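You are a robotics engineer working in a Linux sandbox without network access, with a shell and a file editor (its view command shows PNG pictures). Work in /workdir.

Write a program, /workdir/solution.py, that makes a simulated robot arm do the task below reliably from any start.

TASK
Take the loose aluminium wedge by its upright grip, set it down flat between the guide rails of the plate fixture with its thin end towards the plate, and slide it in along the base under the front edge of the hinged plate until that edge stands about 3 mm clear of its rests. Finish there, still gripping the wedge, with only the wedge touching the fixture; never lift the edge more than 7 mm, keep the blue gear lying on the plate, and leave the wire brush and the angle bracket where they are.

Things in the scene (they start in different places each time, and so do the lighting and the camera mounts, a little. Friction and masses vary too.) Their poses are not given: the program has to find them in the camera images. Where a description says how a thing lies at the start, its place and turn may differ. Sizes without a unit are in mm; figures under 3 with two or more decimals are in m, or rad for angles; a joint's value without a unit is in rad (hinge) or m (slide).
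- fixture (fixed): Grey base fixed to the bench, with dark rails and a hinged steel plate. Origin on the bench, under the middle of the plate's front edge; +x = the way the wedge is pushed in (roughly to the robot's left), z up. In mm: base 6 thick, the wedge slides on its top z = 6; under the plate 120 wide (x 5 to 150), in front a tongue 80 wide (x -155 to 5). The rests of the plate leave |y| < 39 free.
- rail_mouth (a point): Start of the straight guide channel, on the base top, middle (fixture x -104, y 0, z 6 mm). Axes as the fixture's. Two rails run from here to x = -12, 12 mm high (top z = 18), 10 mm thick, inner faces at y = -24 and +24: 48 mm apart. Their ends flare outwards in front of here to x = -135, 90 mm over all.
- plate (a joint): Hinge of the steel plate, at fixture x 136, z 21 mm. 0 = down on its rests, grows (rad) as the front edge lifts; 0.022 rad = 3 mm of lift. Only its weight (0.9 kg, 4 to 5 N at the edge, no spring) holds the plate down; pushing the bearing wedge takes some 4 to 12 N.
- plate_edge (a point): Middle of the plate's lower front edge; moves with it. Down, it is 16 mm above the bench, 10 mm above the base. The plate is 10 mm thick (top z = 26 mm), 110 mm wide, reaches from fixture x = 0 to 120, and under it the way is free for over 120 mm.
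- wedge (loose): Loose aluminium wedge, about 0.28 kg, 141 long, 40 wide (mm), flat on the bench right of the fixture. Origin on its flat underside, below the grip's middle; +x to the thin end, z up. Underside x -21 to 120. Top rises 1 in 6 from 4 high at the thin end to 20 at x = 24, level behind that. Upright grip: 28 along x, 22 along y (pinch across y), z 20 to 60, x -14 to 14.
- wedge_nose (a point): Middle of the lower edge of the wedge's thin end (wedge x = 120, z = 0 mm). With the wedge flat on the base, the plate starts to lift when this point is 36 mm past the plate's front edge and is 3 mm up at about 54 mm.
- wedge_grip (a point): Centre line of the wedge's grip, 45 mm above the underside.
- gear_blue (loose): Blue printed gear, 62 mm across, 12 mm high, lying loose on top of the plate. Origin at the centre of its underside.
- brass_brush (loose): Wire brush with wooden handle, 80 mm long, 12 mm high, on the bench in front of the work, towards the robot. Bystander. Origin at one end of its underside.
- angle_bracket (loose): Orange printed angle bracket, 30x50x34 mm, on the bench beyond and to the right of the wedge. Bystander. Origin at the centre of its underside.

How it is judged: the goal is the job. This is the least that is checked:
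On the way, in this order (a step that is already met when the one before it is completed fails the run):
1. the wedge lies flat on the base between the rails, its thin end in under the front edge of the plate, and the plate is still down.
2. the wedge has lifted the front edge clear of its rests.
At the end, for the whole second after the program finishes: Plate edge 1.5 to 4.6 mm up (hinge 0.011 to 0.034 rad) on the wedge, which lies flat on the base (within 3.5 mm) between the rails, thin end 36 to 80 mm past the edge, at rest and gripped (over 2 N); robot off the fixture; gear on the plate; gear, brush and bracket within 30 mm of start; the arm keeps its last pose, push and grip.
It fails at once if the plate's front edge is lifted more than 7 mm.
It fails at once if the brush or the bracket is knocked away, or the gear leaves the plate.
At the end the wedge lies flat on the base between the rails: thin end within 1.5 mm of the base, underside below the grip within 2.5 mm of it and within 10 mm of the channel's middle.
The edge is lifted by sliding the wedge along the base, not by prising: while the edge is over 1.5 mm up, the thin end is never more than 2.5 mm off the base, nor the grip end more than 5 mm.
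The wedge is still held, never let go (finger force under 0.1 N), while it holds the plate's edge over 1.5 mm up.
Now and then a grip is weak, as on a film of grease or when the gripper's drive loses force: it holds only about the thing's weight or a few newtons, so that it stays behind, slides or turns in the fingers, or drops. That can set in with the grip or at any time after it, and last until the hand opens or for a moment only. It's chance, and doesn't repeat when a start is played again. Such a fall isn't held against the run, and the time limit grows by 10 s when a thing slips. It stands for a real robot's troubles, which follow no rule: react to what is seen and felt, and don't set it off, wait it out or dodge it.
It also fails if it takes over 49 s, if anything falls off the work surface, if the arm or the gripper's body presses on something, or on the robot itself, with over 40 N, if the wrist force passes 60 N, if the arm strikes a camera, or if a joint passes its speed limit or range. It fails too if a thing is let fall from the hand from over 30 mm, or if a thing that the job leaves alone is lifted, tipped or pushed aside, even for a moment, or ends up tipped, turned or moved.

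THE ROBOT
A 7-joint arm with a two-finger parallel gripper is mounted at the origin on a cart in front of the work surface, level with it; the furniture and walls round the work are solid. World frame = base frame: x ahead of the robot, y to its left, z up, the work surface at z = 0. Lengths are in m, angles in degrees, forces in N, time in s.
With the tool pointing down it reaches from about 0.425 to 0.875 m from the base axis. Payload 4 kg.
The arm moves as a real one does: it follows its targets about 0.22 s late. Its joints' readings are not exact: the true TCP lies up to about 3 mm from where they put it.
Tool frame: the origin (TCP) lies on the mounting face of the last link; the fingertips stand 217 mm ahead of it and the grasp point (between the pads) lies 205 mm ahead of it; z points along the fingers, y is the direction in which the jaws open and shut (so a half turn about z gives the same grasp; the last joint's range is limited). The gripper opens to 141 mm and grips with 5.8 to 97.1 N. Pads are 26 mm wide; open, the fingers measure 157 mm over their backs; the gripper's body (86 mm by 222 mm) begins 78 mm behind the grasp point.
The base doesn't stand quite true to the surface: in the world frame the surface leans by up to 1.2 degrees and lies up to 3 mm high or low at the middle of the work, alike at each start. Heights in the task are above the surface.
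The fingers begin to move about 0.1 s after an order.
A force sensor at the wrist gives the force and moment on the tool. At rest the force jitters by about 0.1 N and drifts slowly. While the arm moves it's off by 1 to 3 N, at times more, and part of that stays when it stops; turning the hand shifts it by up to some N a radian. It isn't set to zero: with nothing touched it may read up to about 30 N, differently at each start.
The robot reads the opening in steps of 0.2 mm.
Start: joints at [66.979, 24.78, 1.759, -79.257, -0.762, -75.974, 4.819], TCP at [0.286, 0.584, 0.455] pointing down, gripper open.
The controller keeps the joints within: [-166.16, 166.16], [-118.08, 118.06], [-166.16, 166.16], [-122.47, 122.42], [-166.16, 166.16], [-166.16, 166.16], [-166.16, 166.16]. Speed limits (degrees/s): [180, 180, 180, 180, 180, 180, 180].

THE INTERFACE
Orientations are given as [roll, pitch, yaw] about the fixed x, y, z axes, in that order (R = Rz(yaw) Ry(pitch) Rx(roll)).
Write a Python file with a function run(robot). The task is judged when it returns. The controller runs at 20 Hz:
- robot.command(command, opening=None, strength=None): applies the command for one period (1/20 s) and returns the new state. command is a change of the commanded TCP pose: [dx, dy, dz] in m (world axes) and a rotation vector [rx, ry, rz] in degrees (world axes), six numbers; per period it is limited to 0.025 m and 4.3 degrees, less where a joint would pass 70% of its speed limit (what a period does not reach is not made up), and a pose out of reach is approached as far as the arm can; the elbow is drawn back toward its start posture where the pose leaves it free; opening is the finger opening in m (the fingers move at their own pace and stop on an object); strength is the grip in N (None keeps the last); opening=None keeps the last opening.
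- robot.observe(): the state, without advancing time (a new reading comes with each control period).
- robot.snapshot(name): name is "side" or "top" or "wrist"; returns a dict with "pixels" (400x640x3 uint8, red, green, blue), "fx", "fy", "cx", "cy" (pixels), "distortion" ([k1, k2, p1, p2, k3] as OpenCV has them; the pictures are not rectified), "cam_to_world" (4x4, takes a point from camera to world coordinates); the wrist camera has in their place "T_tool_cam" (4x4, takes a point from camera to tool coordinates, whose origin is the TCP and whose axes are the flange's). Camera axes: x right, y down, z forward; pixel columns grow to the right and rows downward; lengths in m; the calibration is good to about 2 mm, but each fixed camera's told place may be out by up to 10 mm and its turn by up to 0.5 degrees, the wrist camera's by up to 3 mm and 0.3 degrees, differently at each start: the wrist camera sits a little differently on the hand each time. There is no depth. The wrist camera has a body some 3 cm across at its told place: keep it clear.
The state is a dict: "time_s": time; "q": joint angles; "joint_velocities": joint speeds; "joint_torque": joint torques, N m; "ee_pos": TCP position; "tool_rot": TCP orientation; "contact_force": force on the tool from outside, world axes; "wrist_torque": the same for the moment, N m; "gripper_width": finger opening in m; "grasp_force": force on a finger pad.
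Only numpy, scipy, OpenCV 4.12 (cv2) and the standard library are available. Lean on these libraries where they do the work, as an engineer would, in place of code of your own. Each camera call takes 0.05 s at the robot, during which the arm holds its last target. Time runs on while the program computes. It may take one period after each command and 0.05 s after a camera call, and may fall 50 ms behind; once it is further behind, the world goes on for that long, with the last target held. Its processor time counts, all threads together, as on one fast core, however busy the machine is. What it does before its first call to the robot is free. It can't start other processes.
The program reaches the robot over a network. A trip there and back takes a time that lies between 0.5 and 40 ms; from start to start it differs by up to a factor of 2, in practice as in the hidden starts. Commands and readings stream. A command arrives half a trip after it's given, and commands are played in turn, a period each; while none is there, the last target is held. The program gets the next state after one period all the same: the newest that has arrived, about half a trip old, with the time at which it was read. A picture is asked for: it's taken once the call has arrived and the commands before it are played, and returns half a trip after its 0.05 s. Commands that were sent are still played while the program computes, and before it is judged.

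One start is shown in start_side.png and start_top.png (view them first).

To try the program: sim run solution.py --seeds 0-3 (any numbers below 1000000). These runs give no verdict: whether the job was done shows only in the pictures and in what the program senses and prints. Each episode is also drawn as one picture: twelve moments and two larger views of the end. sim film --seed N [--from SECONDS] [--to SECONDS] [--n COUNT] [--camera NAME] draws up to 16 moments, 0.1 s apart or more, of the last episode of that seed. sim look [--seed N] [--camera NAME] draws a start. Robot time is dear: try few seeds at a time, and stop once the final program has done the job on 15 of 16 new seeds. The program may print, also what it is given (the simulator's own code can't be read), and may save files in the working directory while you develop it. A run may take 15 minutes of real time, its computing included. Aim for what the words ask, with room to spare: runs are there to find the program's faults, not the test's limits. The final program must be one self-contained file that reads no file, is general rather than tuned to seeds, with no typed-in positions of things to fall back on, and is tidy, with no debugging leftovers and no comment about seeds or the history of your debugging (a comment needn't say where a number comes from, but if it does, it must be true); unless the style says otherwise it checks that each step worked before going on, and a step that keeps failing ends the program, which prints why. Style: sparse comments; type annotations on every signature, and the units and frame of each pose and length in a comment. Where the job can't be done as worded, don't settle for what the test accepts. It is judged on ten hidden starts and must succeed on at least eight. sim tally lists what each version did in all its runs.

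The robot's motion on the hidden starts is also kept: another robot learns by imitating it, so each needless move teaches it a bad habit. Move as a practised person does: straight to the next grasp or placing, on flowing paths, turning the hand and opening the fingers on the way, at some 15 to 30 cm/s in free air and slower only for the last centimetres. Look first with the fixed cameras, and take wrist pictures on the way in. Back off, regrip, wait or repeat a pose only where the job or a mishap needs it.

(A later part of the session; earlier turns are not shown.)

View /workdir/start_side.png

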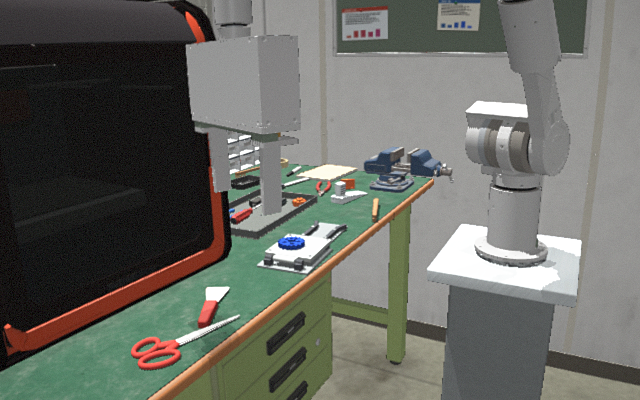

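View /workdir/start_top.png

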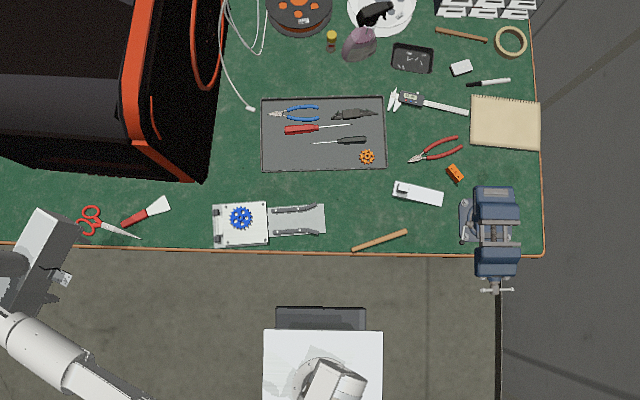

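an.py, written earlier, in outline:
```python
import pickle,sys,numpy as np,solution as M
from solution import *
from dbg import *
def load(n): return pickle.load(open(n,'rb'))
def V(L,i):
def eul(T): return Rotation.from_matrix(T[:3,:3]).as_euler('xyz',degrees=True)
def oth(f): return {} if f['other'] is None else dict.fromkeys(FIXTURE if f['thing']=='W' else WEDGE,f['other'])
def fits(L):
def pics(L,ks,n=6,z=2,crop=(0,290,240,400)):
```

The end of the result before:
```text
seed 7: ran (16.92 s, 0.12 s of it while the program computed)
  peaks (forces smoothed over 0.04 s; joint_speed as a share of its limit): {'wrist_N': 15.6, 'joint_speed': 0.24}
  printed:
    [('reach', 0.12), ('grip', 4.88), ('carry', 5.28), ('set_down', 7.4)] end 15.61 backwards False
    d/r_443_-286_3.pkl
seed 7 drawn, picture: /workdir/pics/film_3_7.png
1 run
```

```bash
cd /workdir; python3 -c "
from an import *
L=load('d/r_443_-286_3.pkl');fits(L);steps(L,7.0,16);pics(L,range(10,len(L['fits'])),n=6)"
```

View /workdir/pics/film_3_7.png

```text
0 v0 0.06 F find_fixtur [464.80  71.80  -0.00] [-0.00 -0.00 90.18] d [-0.23 -0.80 -0.00] [-0.00 -0.00 -1.82] 0.85 0.82 211
1 v0 0.06 W find_wedge  [ 443.59 -286.09   -0.00] [-0.00 -0.00 41.32] d [ 0.97  1.11 -0.00] [-0.00 -0.00 -0.68] 0.87 0.97 51
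2 v1 0.12 W find_wedge  [ 444.77 -285.40   -1.73] [-0.01 -0.00 41.34] d [ 1.34 -0.25 -1.72] [-0.00 -0.00  0.02] 0.43 0.00 41
3 v0 0.06 W find_wedge  [ 515.85 -219.95   -0.00] [   0.00   -0.00 -136.05] d [ 0.04 -0.81 -0.00] [ 0.00 -0.00  1.95] 0.77 0.97 51
4 v1 0.12 W find_wedge  [ 516.31 -219.51    2.93] [   0.00   -0.00 -136.06] d [-0.64 -0.00  2.93] [-0.00  0.00 -0.01] 0.29 0.00 38
5 v2 2.85 F see_fixture [459.70  70.15   0.26] [-0.01 -0.01 91.29] d [-1.61  3.37  0.24] [-0.01 -0.01  1.11] 0.79 0.68 492
6 v3 3.71 W see_wedge   [ 439.92 -283.56    2.31] [-0.00 -0.00 42.09] d [-1.09  4.32  2.31] [-0.00 -0.00  0.77] 0.92 0.80 153
7 v4 4.07 W see_wedge   [ 439.66 -284.04    1.84] [-0.00 -0.00 41.99] d [-0.52 -0.18 -0.47] [ 0.00 -0.00 -0.10] 0.94 0.81 130
8 v5 4.42 W see_wedge   [ 439.64 -284.31    0.81] [-0.00 -0.00 41.98] d [-0.19 -0.18 -1.03] [ 0.00  0.00 -0.00] 0.92 0.73 154
9 v6 5.28 W see_wedge   [ 440.09 -285.01    1.33] [-0.00 -0.01 42.34] d [-0.13 -0.83  0.51] [ 0.00 -0.00  0.36] 0.93 0.77 144
10 v7 5.75 W check_grip  [ 438.68 -284.74    9.92] [ 0.03  0.13 42.42] d [-0.03  0.00  0.11] [-0.00  0.06  0.02] 0.95 0.77 144
11 v8 6.17 W check_grip  [ 441.70 -280.74   46.90] [-0.32 -0.05 43.78] d [-0.03 -0.01 -0.00] [-0.00  0.03  0.01] 0.94 0.75 144
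12 v9 6.58 W check_grip  [ 450.62 -205.65   47.22] [-0.24 -0.34 60.51] d [-0.29  0.04 -1.06] [ 0.01 -0.28  0.06] 0.98 0.74 143
13 v10 6.99 W check_grip  [ 461.37 -103.48   46.82] [-0.17 -0.20 83.23] d [-0.21  0.07 -0.97] [ 0.01 -0.16  0.00] 0.81 0.66 142
14 v10 6.99 F see_fixture [459.46  72.94  -0.68] [-0.01 -0.02 91.30] d [ 2.79  0.17 -0.95] [-0.01 -0.01  0.00] 0.86 0.64 276
15 v11 7.40 W check_grip  [463.75 -66.85  31.80] [-0.18  0.52 91.21] d [0.19 0.13 1.27] [0.01 0.51 0.01] 0.77 0.45 144
16 v11 7.40 F see_fixture [459.97  73.33   0.61] [-0.02 -0.04 91.33] d [ 0.39 -0.57  1.26] [-0.01 -0.02  0.03] 0.79 0.80 369
17 v12 7.86 W check_grip  [462.44 -53.11  22.36] [ 0.06 -2.71 91.60] d [ 8.82  0.06 -1.17] [ 0.03 -2.68  0.10] 0.82 0.48 165
18 v12 7.86 F see_fixture [459.91  73.38   0.54] [-0.04 -0.06 91.32] d [ 0.05  0.06 -0.10] [-0.02 -0.02 -0.00] 0.73 0.79 425
19 v13 10.67 W check_grip  [463.68 -63.95   9.75] [-0.07  0.03 91.51] d [-0.08 -0.11 -0.09] [0.00 0.07 0.02] 0.80 0.50 143
20 v14 11.23 W check_grip  [463.69 -63.92   9.92] [-0.10  0.19 91.45] d [-0.02 -0.09  0.07] [0.00 0.19 0.02] 0.80 0.53 142
21 v14 11.23 F set_down    [459.96  73.37   0.67] [-0.06 -0.07 91.31] d [-0.01 -0.04  0.11] [-0.02 -0.02 -0.01] 0.78 0.80 473
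22 v15 11.80 W check_grip  [465.06 -59.23   9.56] [-0.22  0.19 90.76] d [-0.13 -0.04 -0.34] [-0.00  0.01 -0.02] 0.85 0.58 142
23 v15 11.80 F set_down    [459.93  73.43   0.80] [-0.05 -0.07 91.35] d [ 0.05 -0.07  0.24] [-0.01 -0.02  0.03] 0.82 0.81 418
24 v16 12.37 W check_grip  [464.69 -46.13  10.05] [-0.15 -0.34 90.49] d [ 0.08 -0.08  0.07] [-0.01 -0.71 -0.00] 0.84 0.57 127
25 v16 12.37 F set_down    [460.06  73.49   0.79] [-0.05 -0.06 91.33] d [ 0.10 -0.17  0.24] [-0.01 -0.01  0.01] 0.87 0.71 401
26 v17 12.93 W check_grip  [464.15 -29.35  10.46] [-0.12 -0.21 90.49] d [ 0.16 -0.10  0.30] [-0.00 -0.57  0.01] 0.89 0.60 110
27 v17 12.93 F set_down    [460.35  73.62   1.05] [-0.04 -0.07 91.19] d [ 0.23 -0.23  0.49] [-0.00 -0.02 -0.13] 0.94 0.69 371
28 v18 13.49 W check_grip  [464.21 -11.71  10.19] [-0.13 -0.27 90.63] d [ 0.04 -0.07 -0.14] [-0.00 -0.57  0.01] 0.87 0.60 91
29 v18 13.49 F set_down    [460.48  73.29   1.15] [-0.04 -0.08 91.22] d [-0.11 -0.41  0.57] [-0.00 -0.03 -0.10] 0.96 0.77 335
30 v19 14.05 W check_grip  [461.83   4.73  12.03] [-0.02 -0.22 91.37] d [0.48 0.07 1.48] [ 0.01 -0.25  0.02] 0.83 0.65 73
31 v19 14.05 F set_down    [460.63  73.33   2.52] [-0.04 -0.10 91.22] d [-0.07 -0.55  1.92] [-0.00 -0.04 -0.10] 0.83 0.89 314
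32 v20 14.61 W check_grip  [461.44   7.68  12.20] [ 0.00 -0.37 91.53] d [0.48 0.13 1.63] [ 0.01 -0.29  0.03] 0.87 0.66 72
33 v20 14.61 F set_down    [460.61  73.28   2.82] [-0.04 -0.10 91.21] d [-0.12 -0.53  2.21] [-0.00 -0.04 -0.11] 0.83 0.76 303
7.04 carry nose [-37.47  -8.73  46.08] heel [ 0.95 45.93] cmd [-19.01  34.96] 34.98 F [ 0.52 -0.33  0.29] M [0.01 0.10 0.01] 59.9 21.7
7.09 carry nose [-32.12  -6.05  44.46] heel [ 0.60 44.40] cmd [-17.48  31.42] 31.43 F [ 0.13  0.22 -0.49] M [-0.02  0.00  0.00] 59.9 21.7
7.14 carry nose [-28.20  -4.43  43.02] heel [-0.04 43.03] cmd [-16.79  28.30] 28.30 F [-0.64  0.13  0.21] M [ 0.01 -0.11 -0.01] 59.9 21.7
7.19 carry nose [-25.00  -3.62  40.89] heel [-0.92 40.94] cmd [-16.50  25.87] 25.87 F [-0.48 -0.34  0.74] M [ 0.10 -0.07 -0.00] 59.9 21.7
7.24 carry nose [-22.53  -3.16  37.84] heel [-1.62 37.90] cmd [-16.32  24.24] 24.24 F [-0.40 -0.83  0.11] M [ 0.14 -0.05  0.00] 59.9 21.7
7.29 carry nose [-20.81  -2.38  34.68] heel [-1.61 34.73] cmd [-16.21  23.37] 23.37 F [-0.51 -0.80  0.25] M [ 0.21 -0.09 -0.00] 59.9 21.7
7.34 carry nose [-19.79  -1.56  31.61] heel [-1.27 31.69] cmd [-16.14  23.05] 23.05 F [-0.78 -0.49 -0.43] M [ 0.17 -0.09  0.01] 59.9 21.7
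7.45 set_d nose [-18.42  -0.18  25.55] heel [-0.57 25.69] cmd [-16.00  23.00] 23.00 F [-0.85 -0.35 -0.76] M [ 0.10 -0.12 -0.01] 59.9 21.7
7.50 set_d nose [-17.90  -0.04  24.30] heel [-0.64 24.45] cmd [-16.00  23.00] 23.00 F [-0.65 -0.12 -0.67] M [ 0.04 -0.09 -0.00] 59.9 21.7
7.55 set_d nose [-17.62   0.01  23.68] heel [-0.66 23.83] cmd [-16.00  23.00] 23.00 F [-1.01 -0.19 -0.42] M [ 0.06 -0.16 -0.01] 59.9 21.7
7.60 set_d nose [-17.49   0.03  23.43] heel [-0.62 23.56] cmd [-16.00  23.00] 23.00 F [-0.71 -0.54 -0.04] M [ 0.13 -0.08  0.00] 59.9 21.7
7.65 set_d nose [-17.40   0.23  23.26] heel [-0.35 23.36] cmd [-16.00  23.00] 23.00 F [-0.76 -0.49 -0.33] M [ 0.13 -0.10  0.01] 59.9 21.7
7.70 set_d nose [-17.38   0.34  23.15] heel [-0.19 23.22] cmd [-16.00  23.00] 23.00 F [-0.77 -0.51  0.03] M [ 0.12 -0.09 -0.00] 59.9 21.7
7.75 set_d nose [-17.38   0.52  23.05] heel [ 0.06 23.11] cmd [-16.00  23.00] 23.00 F [-0.77 -0.43 -0.25] M [ 0.12 -0.09 -0.01] 59.9 21.7
7.80 set_d nose [-17.34   0.66  22.94] heel [ 0.24 22.98] cmd [-16.00  23.00] 23.00 F [-0.76 -0.50  0.07] M [ 0.13 -0.09  0.00] 59.9 21.7
7.91 set_d nose [-17.36   0.92  22.84] heel [ 0.54 22.90] cmd [-16.00  22.00] 22.00 F [-0.81 -0.40 -0.19] M [ 0.11 -0.09 -0.00] 59.9 21.7
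7.96 set_d nose [-17.34   1.06  22.76] heel [ 0.70 22.81] cmd [-16.00  21.00] 21.00 F [-0.81 -0.36 -0.02] M [ 0.09 -0.11  0.00] 59.9 21.7
8.01 set_d nose [-17.29   1.18  22.62] heel [ 0.83 22.65] cmd [-16.00  20.00] 20.00 F [-1.01 -0.29  0.12] M [ 0.06 -0.14  0.00] 59.9 21.7
8.06 set_d nose [-17.27   1.19  22.22] heel [ 0.86 22.24] cmd [-16.00  19.00] 19.00 F [-0.84 -0.04 -0.03] M [ 0.05 -0.09 -0.01] 59.9 21.7
8.11 set_d nose [-17.28   0.75  21.74] heel [ 0.43 21.75] cmd [-16.00  18.00] 18.00 F [-0.85 -0.35 -0.28] M [ 0.09 -0.11 -0.00] 59.9 21.7
8.16 set_d nose [-17.30   0.41  21.07] heel [ 0.09 21.08] cmd [-16.00  17.00] 17.00 F [-0.84 -0.13 -0.43] M [ 0.05 -0.10  0.01] 59.9 21.7
8.21 set_d nose [-17.27   0.00  20.36] heel [-0.31 20.36] cmd [-16.00  16.00] 16.00 F [-0.93 -0.17 -0.31] M [ 0.05 -0.12 -0.01] 59.9 21.7
8.26 set_d nose [-17.29  -0.42  19.61] heel [-0.73 19.61] cmd [-16.00  15.00] 15.00 F [-1.24 -0.30 -0.15] M [ 0.08 -0.19  0.01] 59.9 21.7
8.31 set_d nose [-17.30  -0.85  18.83] heel [-1.16 18.84] cmd [-16.00  14.00] 14.00 F [-1.16 -0.23 -0.26] M [ 0.08 -0.18  0.01] 59.9 21.7
8.36 set_d nose [-17.33  -1.28  18.01] heel [-1.59 18.03] cmd [-16.00  13.00] 13.00 F [-1.07 -0.70 -0.50] M [ 0.19 -0.15 -0.01] 59.9 21.7
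8.41 set_d nose [-17.36  -1.74  17.22] heel [-2.05 17.24] cmd [-16.00  12.00] 12.00 F [-0.59 -0.04 -0.22] M [ 0.03 -0.04  0.01] 59.9 21.7
8.46 set_d nose [-17.36  -2.14  16.39] heel [-2.45 16.42] cmd [-16.00  11.00] 11.00 F [-0.78 -0.54 -0.15] M [ 0.14 -0.08 -0.00] 59.9 21.7
8.51 set_d nose [-17.40  -2.30  15.45] heel [-2.61 15.48] cmd [-16.00  10.85] 10.85 F [-0.90 -0.47  0.09] M [ 0.10 -0.12 -0.00] 59.9 21.7
8.56 set_d nose [-17.34  -1.97  14.33] heel [-2.27 14.34] cmd [-16.00  10.70] 10.70 F [-0.76 -0.59 -0.23] M [ 0.16 -0.09  0.00] 59.9 21.7
8.61 set_d nose [-17.33  -1.54  13.34] heel [-1.83 13.34] cmd [-16.00  10.55] 10.55 F [-0.96 -0.28 -0.27] M [ 0.10 -0.13 -0.01] 59.9 21.7
8.66 set_d nose [-17.31  -1.23  12.57] heel [-1.53 12.58] cmd [-16.00  10.40] 10.40 F [-0.88 -0.39 -0.41] M [ 0.12 -0.11 -0.01] 59.9 21.7
8.71 set_d nose [-17.32  -1.00  12.02] heel [-1.30 12.03] cmd [-16.00  10.25] 10.25 F [-0.98 -0.43 -0.55] M [ 0.12 -0.15 -0.01] 59.9 21.7
8.76 set_d nose [-17.33  -0.87  11.64] heel [-1.15 11.64] cmd [-16.00  10.10] 10.10 F [-1.05 -0.34 -0.22] M [ 0.10 -0.16 -0.01] 59.9 21.7
8.81 set_d nose [-17.31  -0.75  11.34] heel [-1.04 11.34] cmd [-16.00   9.95] 9.95 F [-0.81 -0.37 -0.31] M [ 0.09 -0.09 -0.00] 59.9 21.7
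8.86 set_d nose [-17.31  -0.67  11.08] heel [-0.96 11.08] cmd [-16.00   9.80] 9.80 F [-0.84 -0.43 -0.35] M [ 0.11 -0.11  0.01] 59.9 21.7
8.91 set_d nose [-17.30  -0.58  10.86] heel [-0.87 10.86] cmd [-16.00   9.65] 9.65 F [-0.88 -0.46 -0.33] M [ 0.12 -0.10  0.01] 59.9 21.7
8.96 set_d nose [-17.31  -0.52  10.65] heel [-0.81 10.66] cmd [-16.00   9.50] 9.50 F [-0.73 -0.52 -0.29] M [ 0.14 -0.07 -0.00] 59.9 21.7
9.01 set_d nose [-17.29  -0.51  10.48] heel [-0.80 10.49] cmd [-16.00   9.35] 9.35 F [-0.64 -0.46 -0.26] M [ 0.13 -0.07 -0.00] 59.9 21.7
9.06 set_d nose [-17.28  -0.46  10.31] heel [-0.75 10.31] cmd [-16.00   9.20] 9.20 F [-0.66 -0.43 -0.33] M [ 0.11 -0.05 -0.01] 59.9 21.7
9.11 set_d nose [-17.31  -0.45  10.16] heel [-0.74 10.16] cmd [-16.00   9.05] 9.05 F [-0.61 -0.39 -0.48] M [ 0.11 -0.06 -0.01] 59.9 21.7
9.16 set_d nose [-17.29  -0.41   9.98] heel [-0.70  9.97] cmd [-16.00   8.90] 8.90 F [-0.69 -0.50 -0.39] M [ 0.13 -0.06  0.00] 59.9 21.7
9.21 set_d nose [-17.29  -0.39   9.82] heel [-0.68  9.82] cmd [-16.00   8.75] 8.75 F [-0.69 -0.35 -0.44] M [ 0.10 -0.08 -0.01] 59.9 21.7
9.26 set_d nose [-17.30  -0.39   9.67] heel [-0.67  9.67] cmd [-16.00   8.60] 8.60 F [-0.77 -0.29 -0.22] M [ 0.07 -0.08 -0.00] 59.9 21.7
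9.31 set_d nose [-17.29  -0.35   9.62] heel [-0.65  9.62] cmd [-16.00   8.45] 8.45 F [-0.50  0.07  2.19] M [ 0.02 -0.07  0.01] 59.9 21.7
9.36 set_d nose [-17.27  -0.32   9.58] heel [-0.63  9.58] cmd [-16.00   8.30] 8.30 F [-0.30  0.15  4.01] M [-0.01 -0.04  0.01] 59.9 21.7
9.41 set_d nose [-17.28  -0.29   9.55] heel [-0.60  9.56] cmd [-16.00   8.15] 8.15 F [-0.06  0.21  5.81] M [-0.04 -0.01  0.00] 59.9 21.7
9.46 set_d nose [-17.27  -0.30   9.55] heel [-0.63  9.56] cmd [-16.00   8.00] 8.00 F [0.01 0.25 7.64] M [-0.06 -0.02  0.00] 59.9 21.7
9.51 set_d nose [-17.27  -0.25   9.50] heel [-0.59  9.51] cmd [-16.00   7.85] 7.85 F [0.28 0.34 9.82] M [-0.09  0.02  0.01] 59.9 21.7
9.56 set_d nose [-17.28  -0.20   9.48] heel [-0.56  9.50] cmd [-16.00   7.70] 7.70 F [ 0.48  0.38 11.44] M [-0.12  0.04 -0.00] 59.9 21.7
9.61 set_d nose [-17.26  -0.21   9.46] heel [-0.58  9.48] cmd [-16.00   7.55] 7.55 F [ 0.72  0.45 12.92] M [-0.14  0.07  0.01] 59.9 21.7
9.66 set_d nose [-17.25  -0.22   9.46] heel [-0.59  9.48] cmd [-16.00   7.55] 7.55 F [ 0.79  0.50 14.39] M [-0.16  0.06  0.01] 59.9 21.7
9.71 set_d nose [-17.25  -0.19   9.44] heel [-0.57  9.47] cmd [-16.00   7.55] 7.55 F [ 0.90  0.59 15.65] M [-0.20  0.07  0.01] 59.9 21.7
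9.76 set_d nose [-17.24  -0.18   9.41] heel [-0.57  9.44] cmd [-16.00   7.55] 7.55 F [ 0.90  0.67 16.66] M [-0.23  0.07  0.00] 59.9 21.7
9.81 set_d nose [-17.24  -0.14   9.41] heel [-0.54  9.44] cmd [-16.00   7.55] 7.55 F [ 0.90  0.59 17.30] M [-0.21  0.04  0.01] 59.9 21.7
9.86 set_d nose [-17.25  -0.13   9.38] heel [-0.52  9.42] cmd [-16.00   7.55] 7.55 F [ 1.13  0.60 17.89] M [-0.22  0.09 -0.01] 59.9 21.7
9.91 set_d nose [-17.23  -0.14   9.40] heel [-0.54  9.43] cmd [-16.00   7.55] 7.55 F [ 1.07  0.54 18.27] M [-0.21  0.08  0.00] 59.9 21.7
9.96 set_d nose [-17.26  -0.15   9.39] heel [-0.55  9.43] cmd [-16.00   7.55] 7.55 F [ 0.94  0.58 18.17] M [-0.20  0.06  0.00] 59.9 21.7
10.01 set_d nose [-17.25  -0.16   9.40] heel [-0.56  9.44] cmd [-16.00   7.55] 7.55 F [ 1.05  0.59 18.06] M [-0.21  0.08 -0.00] 59.9 21.7
10.06 set_d nose [-17.24  -0.16   9.40] heel [-0.56  9.43] cmd [-16.00   7.55] 7.55 F [ 1.12  0.61 18.10] M [-0.23  0.09 -0.00] 59.9 21.7
10.11 set_d nose [-17.26  -0.13   9.39] heel [-0.53  9.42] cmd [-16.00   7.55] 7.55 F [ 1.04  0.59 18.08] M [-0.22  0.08 -0.01] 59.9 21.7
10.16 set_d nose [-17.24  -0.15   9.39] heel [-0.55  9.43] cmd [-16.00   7.55] 7.55 F [ 1.06  0.63 18.04] M [-0.23  0.08  0.01] 59.9 21.7
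10.21 set_d nose [-17.24  -0.14   9.39] heel [-0.54  9.43] cmd [-16.00   7.55] 7.55 F [ 1.05  0.69 18.10] M [-0.24  0.07 -0.01] 59.9 21.7
10.26 set_d nose [-17.26  -0.15   9.40] heel [-0.54  9.43] cmd [-16.00   7.55] 7.55 F [ 1.03  0.66 17.99] M [-0.22  0.07  0.00] 59.9 21.7
10.31 set_d nose [-17.24  -0.14   9.39] heel [-0.53  9.42] cmd [-16.00   7.55] 7.55 F [ 1.00  0.64 18.09] M [-0.23  0.07 -0.00] 59.9 21.7
10.36 set_d nose [-17.26  -0.15   9.40] heel [-0.55  9.43] cmd [-16.00   7.55] 7.55 F [ 1.07  0.63 18.14] M [-0.23  0.09  0.01] 59.9 21.7
10.41 set_d nose [-17.25  -0.15   9.39] heel [-0.54  9.43] cmd [-16.00   7.55] 7.55 F [ 1.00  0.58 18.10] M [-0.21  0.07  0.00] 59.9 21.7
10.46 set_d nose [-17.23  -0.14   9.39] heel [-0.53  9.42] cmd [-16.00   7.55] 7.55 F [ 0.95  0.65 18.04] M [-0.23  0.05 -0.00] 59.9 21.7
10.51 set_d nose [-17.25  -0.15   9.40] heel [-0.55  9.43] cmd [-16.00   7.55] 7.55 F [ 1.00  0.65 18.10] M [-0.23  0.06 -0.00] 59.9 21.7
10.56 set_d nose [-17.25  -0.14   9.40] heel [-0.54  9.43] cmd [-16.00   7.55] 7.55 F [ 1.07  0.63 18.11] M [-0.23  0.08 -0.00] 59.9 21.7
10.61 set_d nose [-17.24  -0.16   9.41] heel [-0.56  9.44] cmd [-16.00   7.55] 7.55 F [ 1.10  0.58 18.14] M [-0.21  0.09 -0.01] 59.9 21.7
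10.72 set_d nose [-17.26  -0.13   9.39] heel [-0.53  9.43] cmd [-16.00   7.63] 7.63 F [ 1.03  0.61 18.10] M [-0.23  0.08 -0.01] 59.9 21.7
10.77 set_d nose [-17.23  -0.14   9.39] heel [-0.54  9.42] cmd [-16.00   7.71] 7.71 F [ 1.01  0.50 18.04] M [-0.20  0.07  0.00] 59.9 21.7
10.82 set_d nose [-17.25  -0.15   9.40] heel [-0.55  9.43] cmd [-15.97   7.79] 7.79 F [ 1.03  0.59 17.78] M [-0.22  0.08 -0.01] 59.9 21.7
10.87 set_d nose [-17.21  -0.13   9.38] heel [-0.54  9.41] cmd [-15.89   7.87] 7.87 F [ 0.94  0.48 17.41] M [-0.22  0.08 -0.00] 59.9 21.7
10.92 set_d nose [-17.24  -0.17   9.41] heel [-0.57  9.45] cmd [-15.74   7.95] 7.95 F [ 0.95  0.38 16.94] M [-0.19  0.08  0.01] 59.9 21.7
10.97 set_d nose [-17.25  -0.16   9.39] heel [-0.54  9.43] cmd [-15.49   8.03] 8.03 F [ 0.82  0.37 16.55] M [-0.18  0.08 -0.00] 59.9 21.7
11.02 set_d nose [-17.25  -0.21   9.41] heel [-0.59  9.46] cmd [-15.13   8.11] 8.11 F [ 0.75  0.34 16.04] M [-0.18  0.09 -0.00] 59.9 21.7
11.07 set_d nose [-17.26  -0.19   9.39] heel [-0.57  9.45] cmd [-14.65   8.19] 8.19 F [ 0.46  0.38 15.49] M [-0.18  0.09 -0.00] 59.9 21.7
11.12 set_d nose [-17.23  -0.20   9.35] heel [-0.55  9.45] cmd [-14.04   8.27] 8.27 F [ 0.10  0.38 14.70] M [-0.16  0.09 -0.01] 59.9 21.7
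11.17 set_d nose [-17.18  -0.28   9.34] heel [-0.57  9.47] cmd [-13.27   8.35] 8.35 F [-0.66  0.48 14.01] M [-0.17  0.06 -0.00] 59.9 21.7
11.28 set_d nose [-17.16  -0.46   9.29] heel [-0.55  9.48] cmd [-12.37   8.40] 8.40 F [-1.28  0.31 12.30] M [-0.12  0.02 -0.00] 59.9 21.7
11.33 set_d nose [-17.13  -0.57   9.30] heel [-0.57  9.50] cmd [-11.32   8.46] 8.46 F [-1.59  0.25 12.03] M [-0.09 -0.01  0.01] 59.9 21.7
11.38 set_d nose [-17.13  -0.68   9.26] heel [-0.56  9.47] cmd [-10.13   8.51] 8.51 F [-1.46  0.19 11.69] M [-0.09 -0.01  0.00] 59.9 21.7
11.43 set_d nose [-17.08  -0.81   9.27] heel [-0.53  9.48] cmd [-8.82  8.56] 8.56 F [-1.69  0.23 11.42] M [-0.08 -0.06  0.01] 59.9 21.7
11.48 set_d nose [-17.09  -1.01   9.26] heel [-0.50  9.49] cmd [-7.40  8.60] 8.60 F [-1.56  0.06 11.37] M [-0.06 -0.05  0.00] 59.9 21.7
11.53 set_d nose [-17.01  -1.23   9.22] heel [-0.49  9.49] cmd [-5.89  8.64] 8.64 F [-2.69  0.26 10.77] M [-0.08 -0.12 -0.01] 59.9 21.7
11.58 set_d nose [-16.74  -1.86   9.05] heel [-0.51  9.56] cmd [-4.30  8.68] 8.68 F [-3.53  0.21  8.69] M [-0.01 -0.25 -0.06] 59.9 21.7
11.63 set_d nose [-15.72  -2.22   9.05] heel [-0.87  9.58] cmd [-2.66  8.70] 8.70 F [-3.08  0.24  8.24] M [-0.07 -0.15 -0.03] 59.9 21.7
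11.68 set_d nose [-14.40  -2.68   9.05] heel [-1.31  9.58] cmd [-1.00  8.71] 8.71 F [-2.99  0.20  8.25] M [-0.03 -0.14 -0.03] 59.9 21.7
11.73 set_d nose [-12.97  -3.16   9.03] heel [-1.79  9.57] cmd [0.67 8.73] 8.73 F [-3.33  0.20  8.91] M [-0.07 -0.20 -0.03] 59.9 21.7
11.85 set_d nose [-10.20  -3.28   8.85] heel [-2.14  9.62] cmd [2.33 8.75] 8.75 F [-3.07 -0.05 10.02] M [-0.11 -0.22 -0.03] 59.9 21.7
11.90 set_d nose [-9.08 -3.38  8.83] heel [-2.25  9.62] cmd [4.00 8.78] 8.78 F [-3.11  0.19 11.42] M [-0.17 -0.14 -0.03] 59.9 21.7
11.95 set_d nose [-8.19 -3.48  8.81] heel [-2.28  9.61] cmd [5.67 8.82] 8.82 F [-3.91 -0.23 11.92] M [-0.11 -0.29 -0.04] 59.9 21.7
12.00 set_d nose [-7.28 -3.60  8.81] heel [-2.31  9.64] cmd [7.33 8.87] 8.87 F [-3.96 -0.23 12.26] M [-0.15 -0.31 -0.04] 59.9 21.7
12.05 set_d nose [-6.43 -3.66  8.75] heel [-2.23  9.63] cmd [9.00 8.93] 8.93 F [-3.89 -0.34 12.58] M [-0.16 -0.31 -0.03] 59.9 21.7
12.10 set_d nose [-5.63 -3.72  8.71] heel [-2.10  9.65] cmd [10.67  8.98] 8.98 F [-4.18 -0.68 12.67] M [-0.13 -0.41 -0.06] 59.9 21.7
12.15 set_d nose [-4.87 -3.75  8.66] heel [-1.92  9.67] cmd [12.33  9.04] 9.04 F [-4.15 -0.69 12.87] M [-0.17 -0.44 -0.06] 59.9 21.7
12.20 set_d nose [-4.10 -3.75  8.61] heel [-1.72  9.69] cmd [14.00  9.10] 9.10 F [-5.47 -0.68 13.52] M [-0.14 -0.64 -0.05] 59.9 21.7
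12.25 set_d nose [-2.49 -3.68  8.62] heel [-1.63  9.69] cmd [15.67  9.17] 9.17 F [-4.37 -0.52 13.77] M [-0.10 -0.49 -0.06] 59.9 21.7
12.30 set_d nose [-0.78 -3.67  8.65] heel [-1.63  9.72] cmd [17.33  9.23] 9.23 F [-4.22 -0.42 13.04] M [-0.14 -0.48 -0.05] 59.9 21.7
12.42 set_d nose [ 3.06 -3.62  8.69] heel [-1.59  9.74] cmd [19.00  9.29] 9.29 F [-3.95 -0.33 12.56] M [-0.14 -0.45 -0.05] 59.9 21.7
12.47 set_d nose [ 4.44 -3.59  8.72] heel [-1.60  9.76] cmd [20.67  9.35] 9.35 F [-3.97  0.03 12.60] M [-0.21 -0.45 -0.05] 59.9 21.7
12.52 set_d nose [ 5.51 -3.61  8.73] heel [-1.59  9.78] cmd [22.33  9.41] 9.41 F [-4.24 -0.17 12.20] M [-0.19 -0.50 -0.04] 59.9 21.7
12.57 set_d nose [ 6.68 -3.60  8.74] heel [-1.53  9.79] cmd [24.00  9.46] 9.46 F [-4.28 -0.21 12.07] M [-0.16 -0.49 -0.06] 59.9 21.7
12.62 set_d nose [ 8.08 -3.58  8.75] heel [-1.51  9.80] cmd [25.67  9.51] 9.51 F [-3.89 -0.60 11.77] M [-0.07 -0.44 -0.05] 59.9 21.7
12.67 set_d nose [ 9.56 -3.57  8.78] heel [-1.50  9.82] cmd [27.33  9.56] 9.56 F [-3.62 -0.42 11.64] M [-0.12 -0.36 -0.06] 59.9 21.7
12.72 set_d nose [11.14 -3.55  8.79] heel [-1.48  9.83] cmd [29.00  9.61] 9.61 F [-3.65 -0.22 11.77] M [-0.15 -0.39 -0.04] 59.9 21.7
12.77 set_d nose [12.72 -3.56  8.82] heel [-1.47  9.85] cmd [30.67  9.65] 9.65 F [-3.65 -0.19 11.50] M [-0.15 -0.38 -0.03] 59.9 21.7
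12.82 set_d nose [14.38 -3.54  8.84] heel [-1.46  9.87] cmd [32.33  9.70] 9.70 F [-3.82 -0.48 11.35] M [-0.08 -0.43 -0.05] 59.9 21.7
12.87 set_d nose [16.03 -3.54  8.85] heel [-1.45  9.88] cmd [34.00  9.74] 9.74 F [-3.35 -0.04 11.08] M [-0.18 -0.32 -0.04] 59.9 21.7
12.98 set_d nose [20.09 -3.53  8.91] heel [-1.51  9.90] cmd [35.67  9.79] 9.79 F [-3.55  0.04 11.52] M [-0.17 -0.34 -0.04] 59.9 21.7
13.03 set_d nose [21.90 -3.55  8.95] heel [-1.68  9.90] cmd [37.33  9.83] 9.83 F [-3.68  0.02 11.84] M [-0.14 -0.33 -0.05] 59.9 21.7
13.08 set_d nose [23.44 -3.64  9.02] heel [-1.86  9.93] cmd [39.00  9.88] 9.88 F [-3.85 -0.18 11.89] M [-0.13 -0.38 -0.04] 59.9 21.7
13.13 set_d nose [24.82 -3.65  9.03] heel [-1.88  9.92] cmd [40.66  9.93] 9.93 F [-3.92 -0.03 11.52] M [-0.18 -0.38 -0.05] 59.9 21.7
13.18 set_d nose [26.13 -3.67  9.04] heel [-1.89  9.94] cmd [42.30  9.98] 9.98 F [-3.77 -0.31 11.08] M [-0.12 -0.32 -0.05] 59.9 21.7
13.23 set_d nose [27.61 -3.69  9.05] heel [-1.88  9.95] cmd [43.89 10.02] 10.02 F [-3.57 -0.07 10.72] M [-0.17 -0.31 -0.04] 59.9 21.7
13.28 set_d nose [29.15 -3.71  9.07] heel [-1.90  9.96] cmd [45.40 10.06] 10.06 F [-3.80 -0.65 10.81] M [-0.03 -0.35 -0.04] 59.9 21.7
13.33 set_d nose [30.77 -3.72  9.09] heel [-1.91  9.97] cmd [46.82 10.10] 10.10 F [-4.23 -0.39 10.52] M [-0.08 -0.47 -0.04] 59.9 21.7
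13.38 set_d nose [32.48 -3.71  9.11] heel [-1.93  9.97] cmd [48.13 10.13] 10.13 F [-4.13  0.06 10.54] M [-0.19 -0.43 -0.04] 59.9 21.7
13.43 set_d nose [34.21 -3.74  9.15] heel [-2.01 10.00] cmd [49.32 10.17] 10.17 F [-4.28 -0.36 10.46] M [-0.10 -0.36 -0.04] 59.9 21.7
13.54 set_d nose [35.39 -3.82  9.02] heel [-1.62 10.04] cmd [50.37 10.18] 10.18 F [-5.03 -1.58  5.62] M [-0.21 -0.46 -0.06] 59.9 21.7
13.59 set_d nose [36.06 -3.54  8.99] heel [-1.40 10.05] cmd [51.27 10.16] 10.16 F [-6.96 -1.43  6.52] M [-0.16 -0.63 -0.07] 59.9 21.7
13.64 set_d nose [37.62 -3.04  9.05] heel [-1.19 10.06] cmd [52.04 10.16] 10.16 F [-5.96 -0.83  5.94] M [-0.25 -0.50 -0.08] 59.9 21.7
13.69 set_d nose [39.59 -2.58  9.17] heel [-1.04 10.08] cmd [52.65 10.15] 10.15 F [-6.26 -0.49  5.76] M [-0.24 -0.47 -0.05] 59.9 21.7
13.74 set_d nose [41.94 -2.13  9.32] heel [-0.93 10.06] cmd [53.13 10.14] 10.14 F [-6.03 -0.67  5.37] M [-0.17 -0.36 -0.04] 59.9 21.7
13.79 set_d nose [44.31 -1.74  9.47] heel [-0.88 10.05] cmd [53.49 10.12] 10.12 F [-5.25 -0.96  5.33] M [-0.11 -0.14 -0.05] 59.9 21.7
13.84 set_d nose [46.40 -1.31  9.61] heel [-0.75 10.06] cmd [53.74 10.11] 10.11 F [-5.03 -0.52  4.19] M [-0.21 -0.03 -0.05] 59.9 21.7
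13.89 set_d nose [48.13 -0.93  9.73] heel [-0.62 10.07] cmd [53.89 10.08] 10.08 F [-4.92 -0.51  3.39] M [-0.22  0.03 -0.04] 59.9 21.7
13.94 set_d nose [49.48 -0.63  9.84] heel [-0.53 10.09] cmd [53.97 10.04] 10.04 F [-4.77 -0.65  3.20] M [-0.19  0.10 -0.05] 59.9 21.7
13.99 set_d nose [50.53 -0.40  9.91] heel [-0.45 10.10] cmd [54.00 10.01] 10.01 F [-4.54 -0.77  2.59] M [-0.14  0.17 -0.04] 59.9 21.7
14.10 set_d nose [51.94 -0.08  9.99] heel [-0.33 10.10] cmd [54.00  9.96] 9.96 F [-4.66 -0.84  2.46] M [-0.11  0.18 -0.04] 59.9 21.7
14.15 set_d nose [52.33  0.03 10.01] heel [-0.28 10.09] cmd [54.00  9.92] 9.92 F [-4.76 -0.63  2.45] M [-0.15  0.18 -0.03] 59.9 21.7
14.20 set_d nose [52.59  0.06 10.05] heel [-0.30 10.11] cmd [54.00  9.87] 9.87 F [-4.90 -0.46  2.52] M [-0.18  0.16 -0.04] 59.9 21.7
14.25 set_d nose [52.79  0.16 10.03] heel [-0.22 10.08] cmd [54.00  9.83] 9.83 F [-5.01 -0.43  2.72] M [-0.17  0.16 -0.04] 59.9 21.7
14.30 set_d nose [52.97  0.16 10.05] heel [-0.25 10.08] cmd [54.00  9.79] 9.79 F [-5.06 -0.33  2.93] M [-0.19  0.16 -0.03] 59.9 21.7
14.35 set_d nose [53.11  0.17 10.07] heel [-0.25 10.08] cmd [54.00  9.74] 9.74 F [-5.20 -0.47  3.16] M [-0.15  0.15 -0.03] 59.9 21.7
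14.40 set_d nose [53.30  0.18 10.10] heel [-0.25 10.09] cmd [54.00  9.71] 9.71 F [-5.13 -0.47  3.44] M [-0.15  0.19 -0.02] 59.9 21.7
14.45 set_d nose [53.43  0.18 10.12] heel [-0.26 10.09] cmd [54.00  9.67] 9.67 F [-5.20 -0.37  3.34] M [-0.17  0.20 -0.02] 59.9 21.7
14.50 set_d nose [53.58  0.21 10.12] heel [-0.23 10.08] cmd [54.00  9.64] 9.64 F [-5.10 -0.37  3.56] M [-0.18  0.20 -0.01] 59.9 21.7
14.55 set_d nose [53.60  0.20 10.14] heel [-0.23 10.08] cmd [54.00  9.60] 9.60 F [-4.77 -0.89  2.86] M [-0.17  0.22 -0.01] 59.9 21.7
14.66 set_d nose [53.66  0.24 10.17] heel [-0.16 10.07] cmd [54.00  9.60] 9.60 F [-4.32 -1.23  1.72] M [-0.19  0.29 -0.05] 59.9 21.7
14.71 set_d nose [53.72  0.28 10.17] heel [-0.14 10.06] cmd [54.00  9.60] 9.60 F [-4.60 -1.27  1.71] M [-0.19  0.22 -0.04] 59.9 21.7
14.76 set_d nose [53.73  0.31 10.17] heel [-0.13 10.06] cmd [54.00  9.60] 9.60 F [-4.35 -1.53  1.46] M [-0.14  0.25 -0.06] 59.9 21.7
14.81 set_d nose [53.80  0.37 10.17] heel [-0.11 10.06] cmd [54.00  9.60] 9.60 F [-4.40 -1.15  1.80] M [-0.17  0.26 -0.06] 59.9 21.7
14.86 set_d nose [53.85  0.39 10.19] heel [-0.12 10.07] cmd [54.00  9.60] 9.60 F [-4.57 -1.37  1.73] M [-0.13  0.21 -0.05] 59.9 21.7
14.91 set_d nose [53.89  0.44 10.19] heel [-0.09 10.07] cmd [54.00  9.60] 9.60 F [-4.55 -1.40  1.79] M [-0.13  0.22 -0.05] 59.9 21.7
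14.96 set_d nose [53.95  0.49 10.20] heel [-0.08 10.08] cmd [54.00  9.60] 9.60 F [-4.65 -1.39  1.55] M [-0.12  0.21 -0.04] 59.9 21.7
15.01 set_d nose [54.01  0.53 10.21] heel [-0.06 10.07] cmd [54.00  9.60] 9.60 F [-4.56 -1.38  1.45] M [-0.12  0.23 -0.05] 59.9 21.7
15.06 set_d nose [54.07  0.59 10.19] heel [-0.03 10.06] cmd [54.00  9.60] 9.60 F [-4.51 -1.31  1.41] M [-0.13  0.25 -0.04] 59.9 21.7
15.11 set_d nose [54.13  0.61 10.21] heel [-0.03 10.07] cmd [54.00  9.60] 9.60 F [-4.62 -1.22  1.50] M [-0.13  0.22 -0.03] 59.9 21.7
15.16 set_d nose [54.17  0.62 10.24] heel [-0.03 10.09] cmd [54.00  9.60] 9.60 F [-4.15 -1.46  1.14] M [-0.11  0.28 -0.04] 59.9 21.7
15.21 set_d nose [54.15  0.59 10.26] heel [-0.01 10.08] cmd [54.00  9.60] 9.60 F [-3.71 -1.94  0.09] M [-0.11  0.24 -0.01] 59.9 21.7
15.26 set_d nose [54.16  0.60 10.28] heel [ 0.05 10.09] cmd [54.00  9.60] 9.60 F [-3.30 -1.79 -0.68] M [-0.09  0.25 -0.01] 59.9 21.7
15.31 set_d nose [54.14  0.55 10.31] heel [ 0.04 10.10] cmd [54.00  9.60] 9.60 F [-3.03 -1.89 -1.59] M [-0.06  0.22 -0.02] 59.9 21.7
15.36 set_d nose [54.15  0.53 10.34] heel [ 0.11 10.10] cmd [54.00  9.60] 9.60 F [-3.08 -1.75 -2.11] M [-0.05  0.22 -0.01] 59.9 21.7
15.41 set_d nose [54.17  0.51 10.38] heel [ 0.18 10.08] cmd [54.00  9.60] 9.60 F [-2.91 -1.07 -0.91] M [-0.12  0.23  0.01] 59.9 21.7
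15.46 set_d nose [54.16  0.51 10.41] heel [ 0.17 10.08] cmd [54.00  9.60] 9.60 F [-2.68 -0.45  0.54] M [-0.07  0.27  0.02] 59.9 21.7
15.51 set_d nose [54.18  0.49 10.43] heel [ 0.16 10.05] cmd [54.00  9.60] 9.60 F [-2.67  0.34  1.88] M [-0.13  0.28  0.01] 59.9 21.7
15.56 set_d nose [54.18  0.51 10.47] heel [ 0.17 10.05] cmd [54.00  9.60] 9.60 F [-2.61  0.40  2.38] M [-0.13  0.28  0.00] 59.9 21.7
15.61 set_d nose [54.17  0.50 10.49] heel [ 0.16 10.06] cmd [54.00  9.60] 9.60 F [-2.52  0.43  2.59] M [-0.13  0.30  0.01] 59.9 21.7
```

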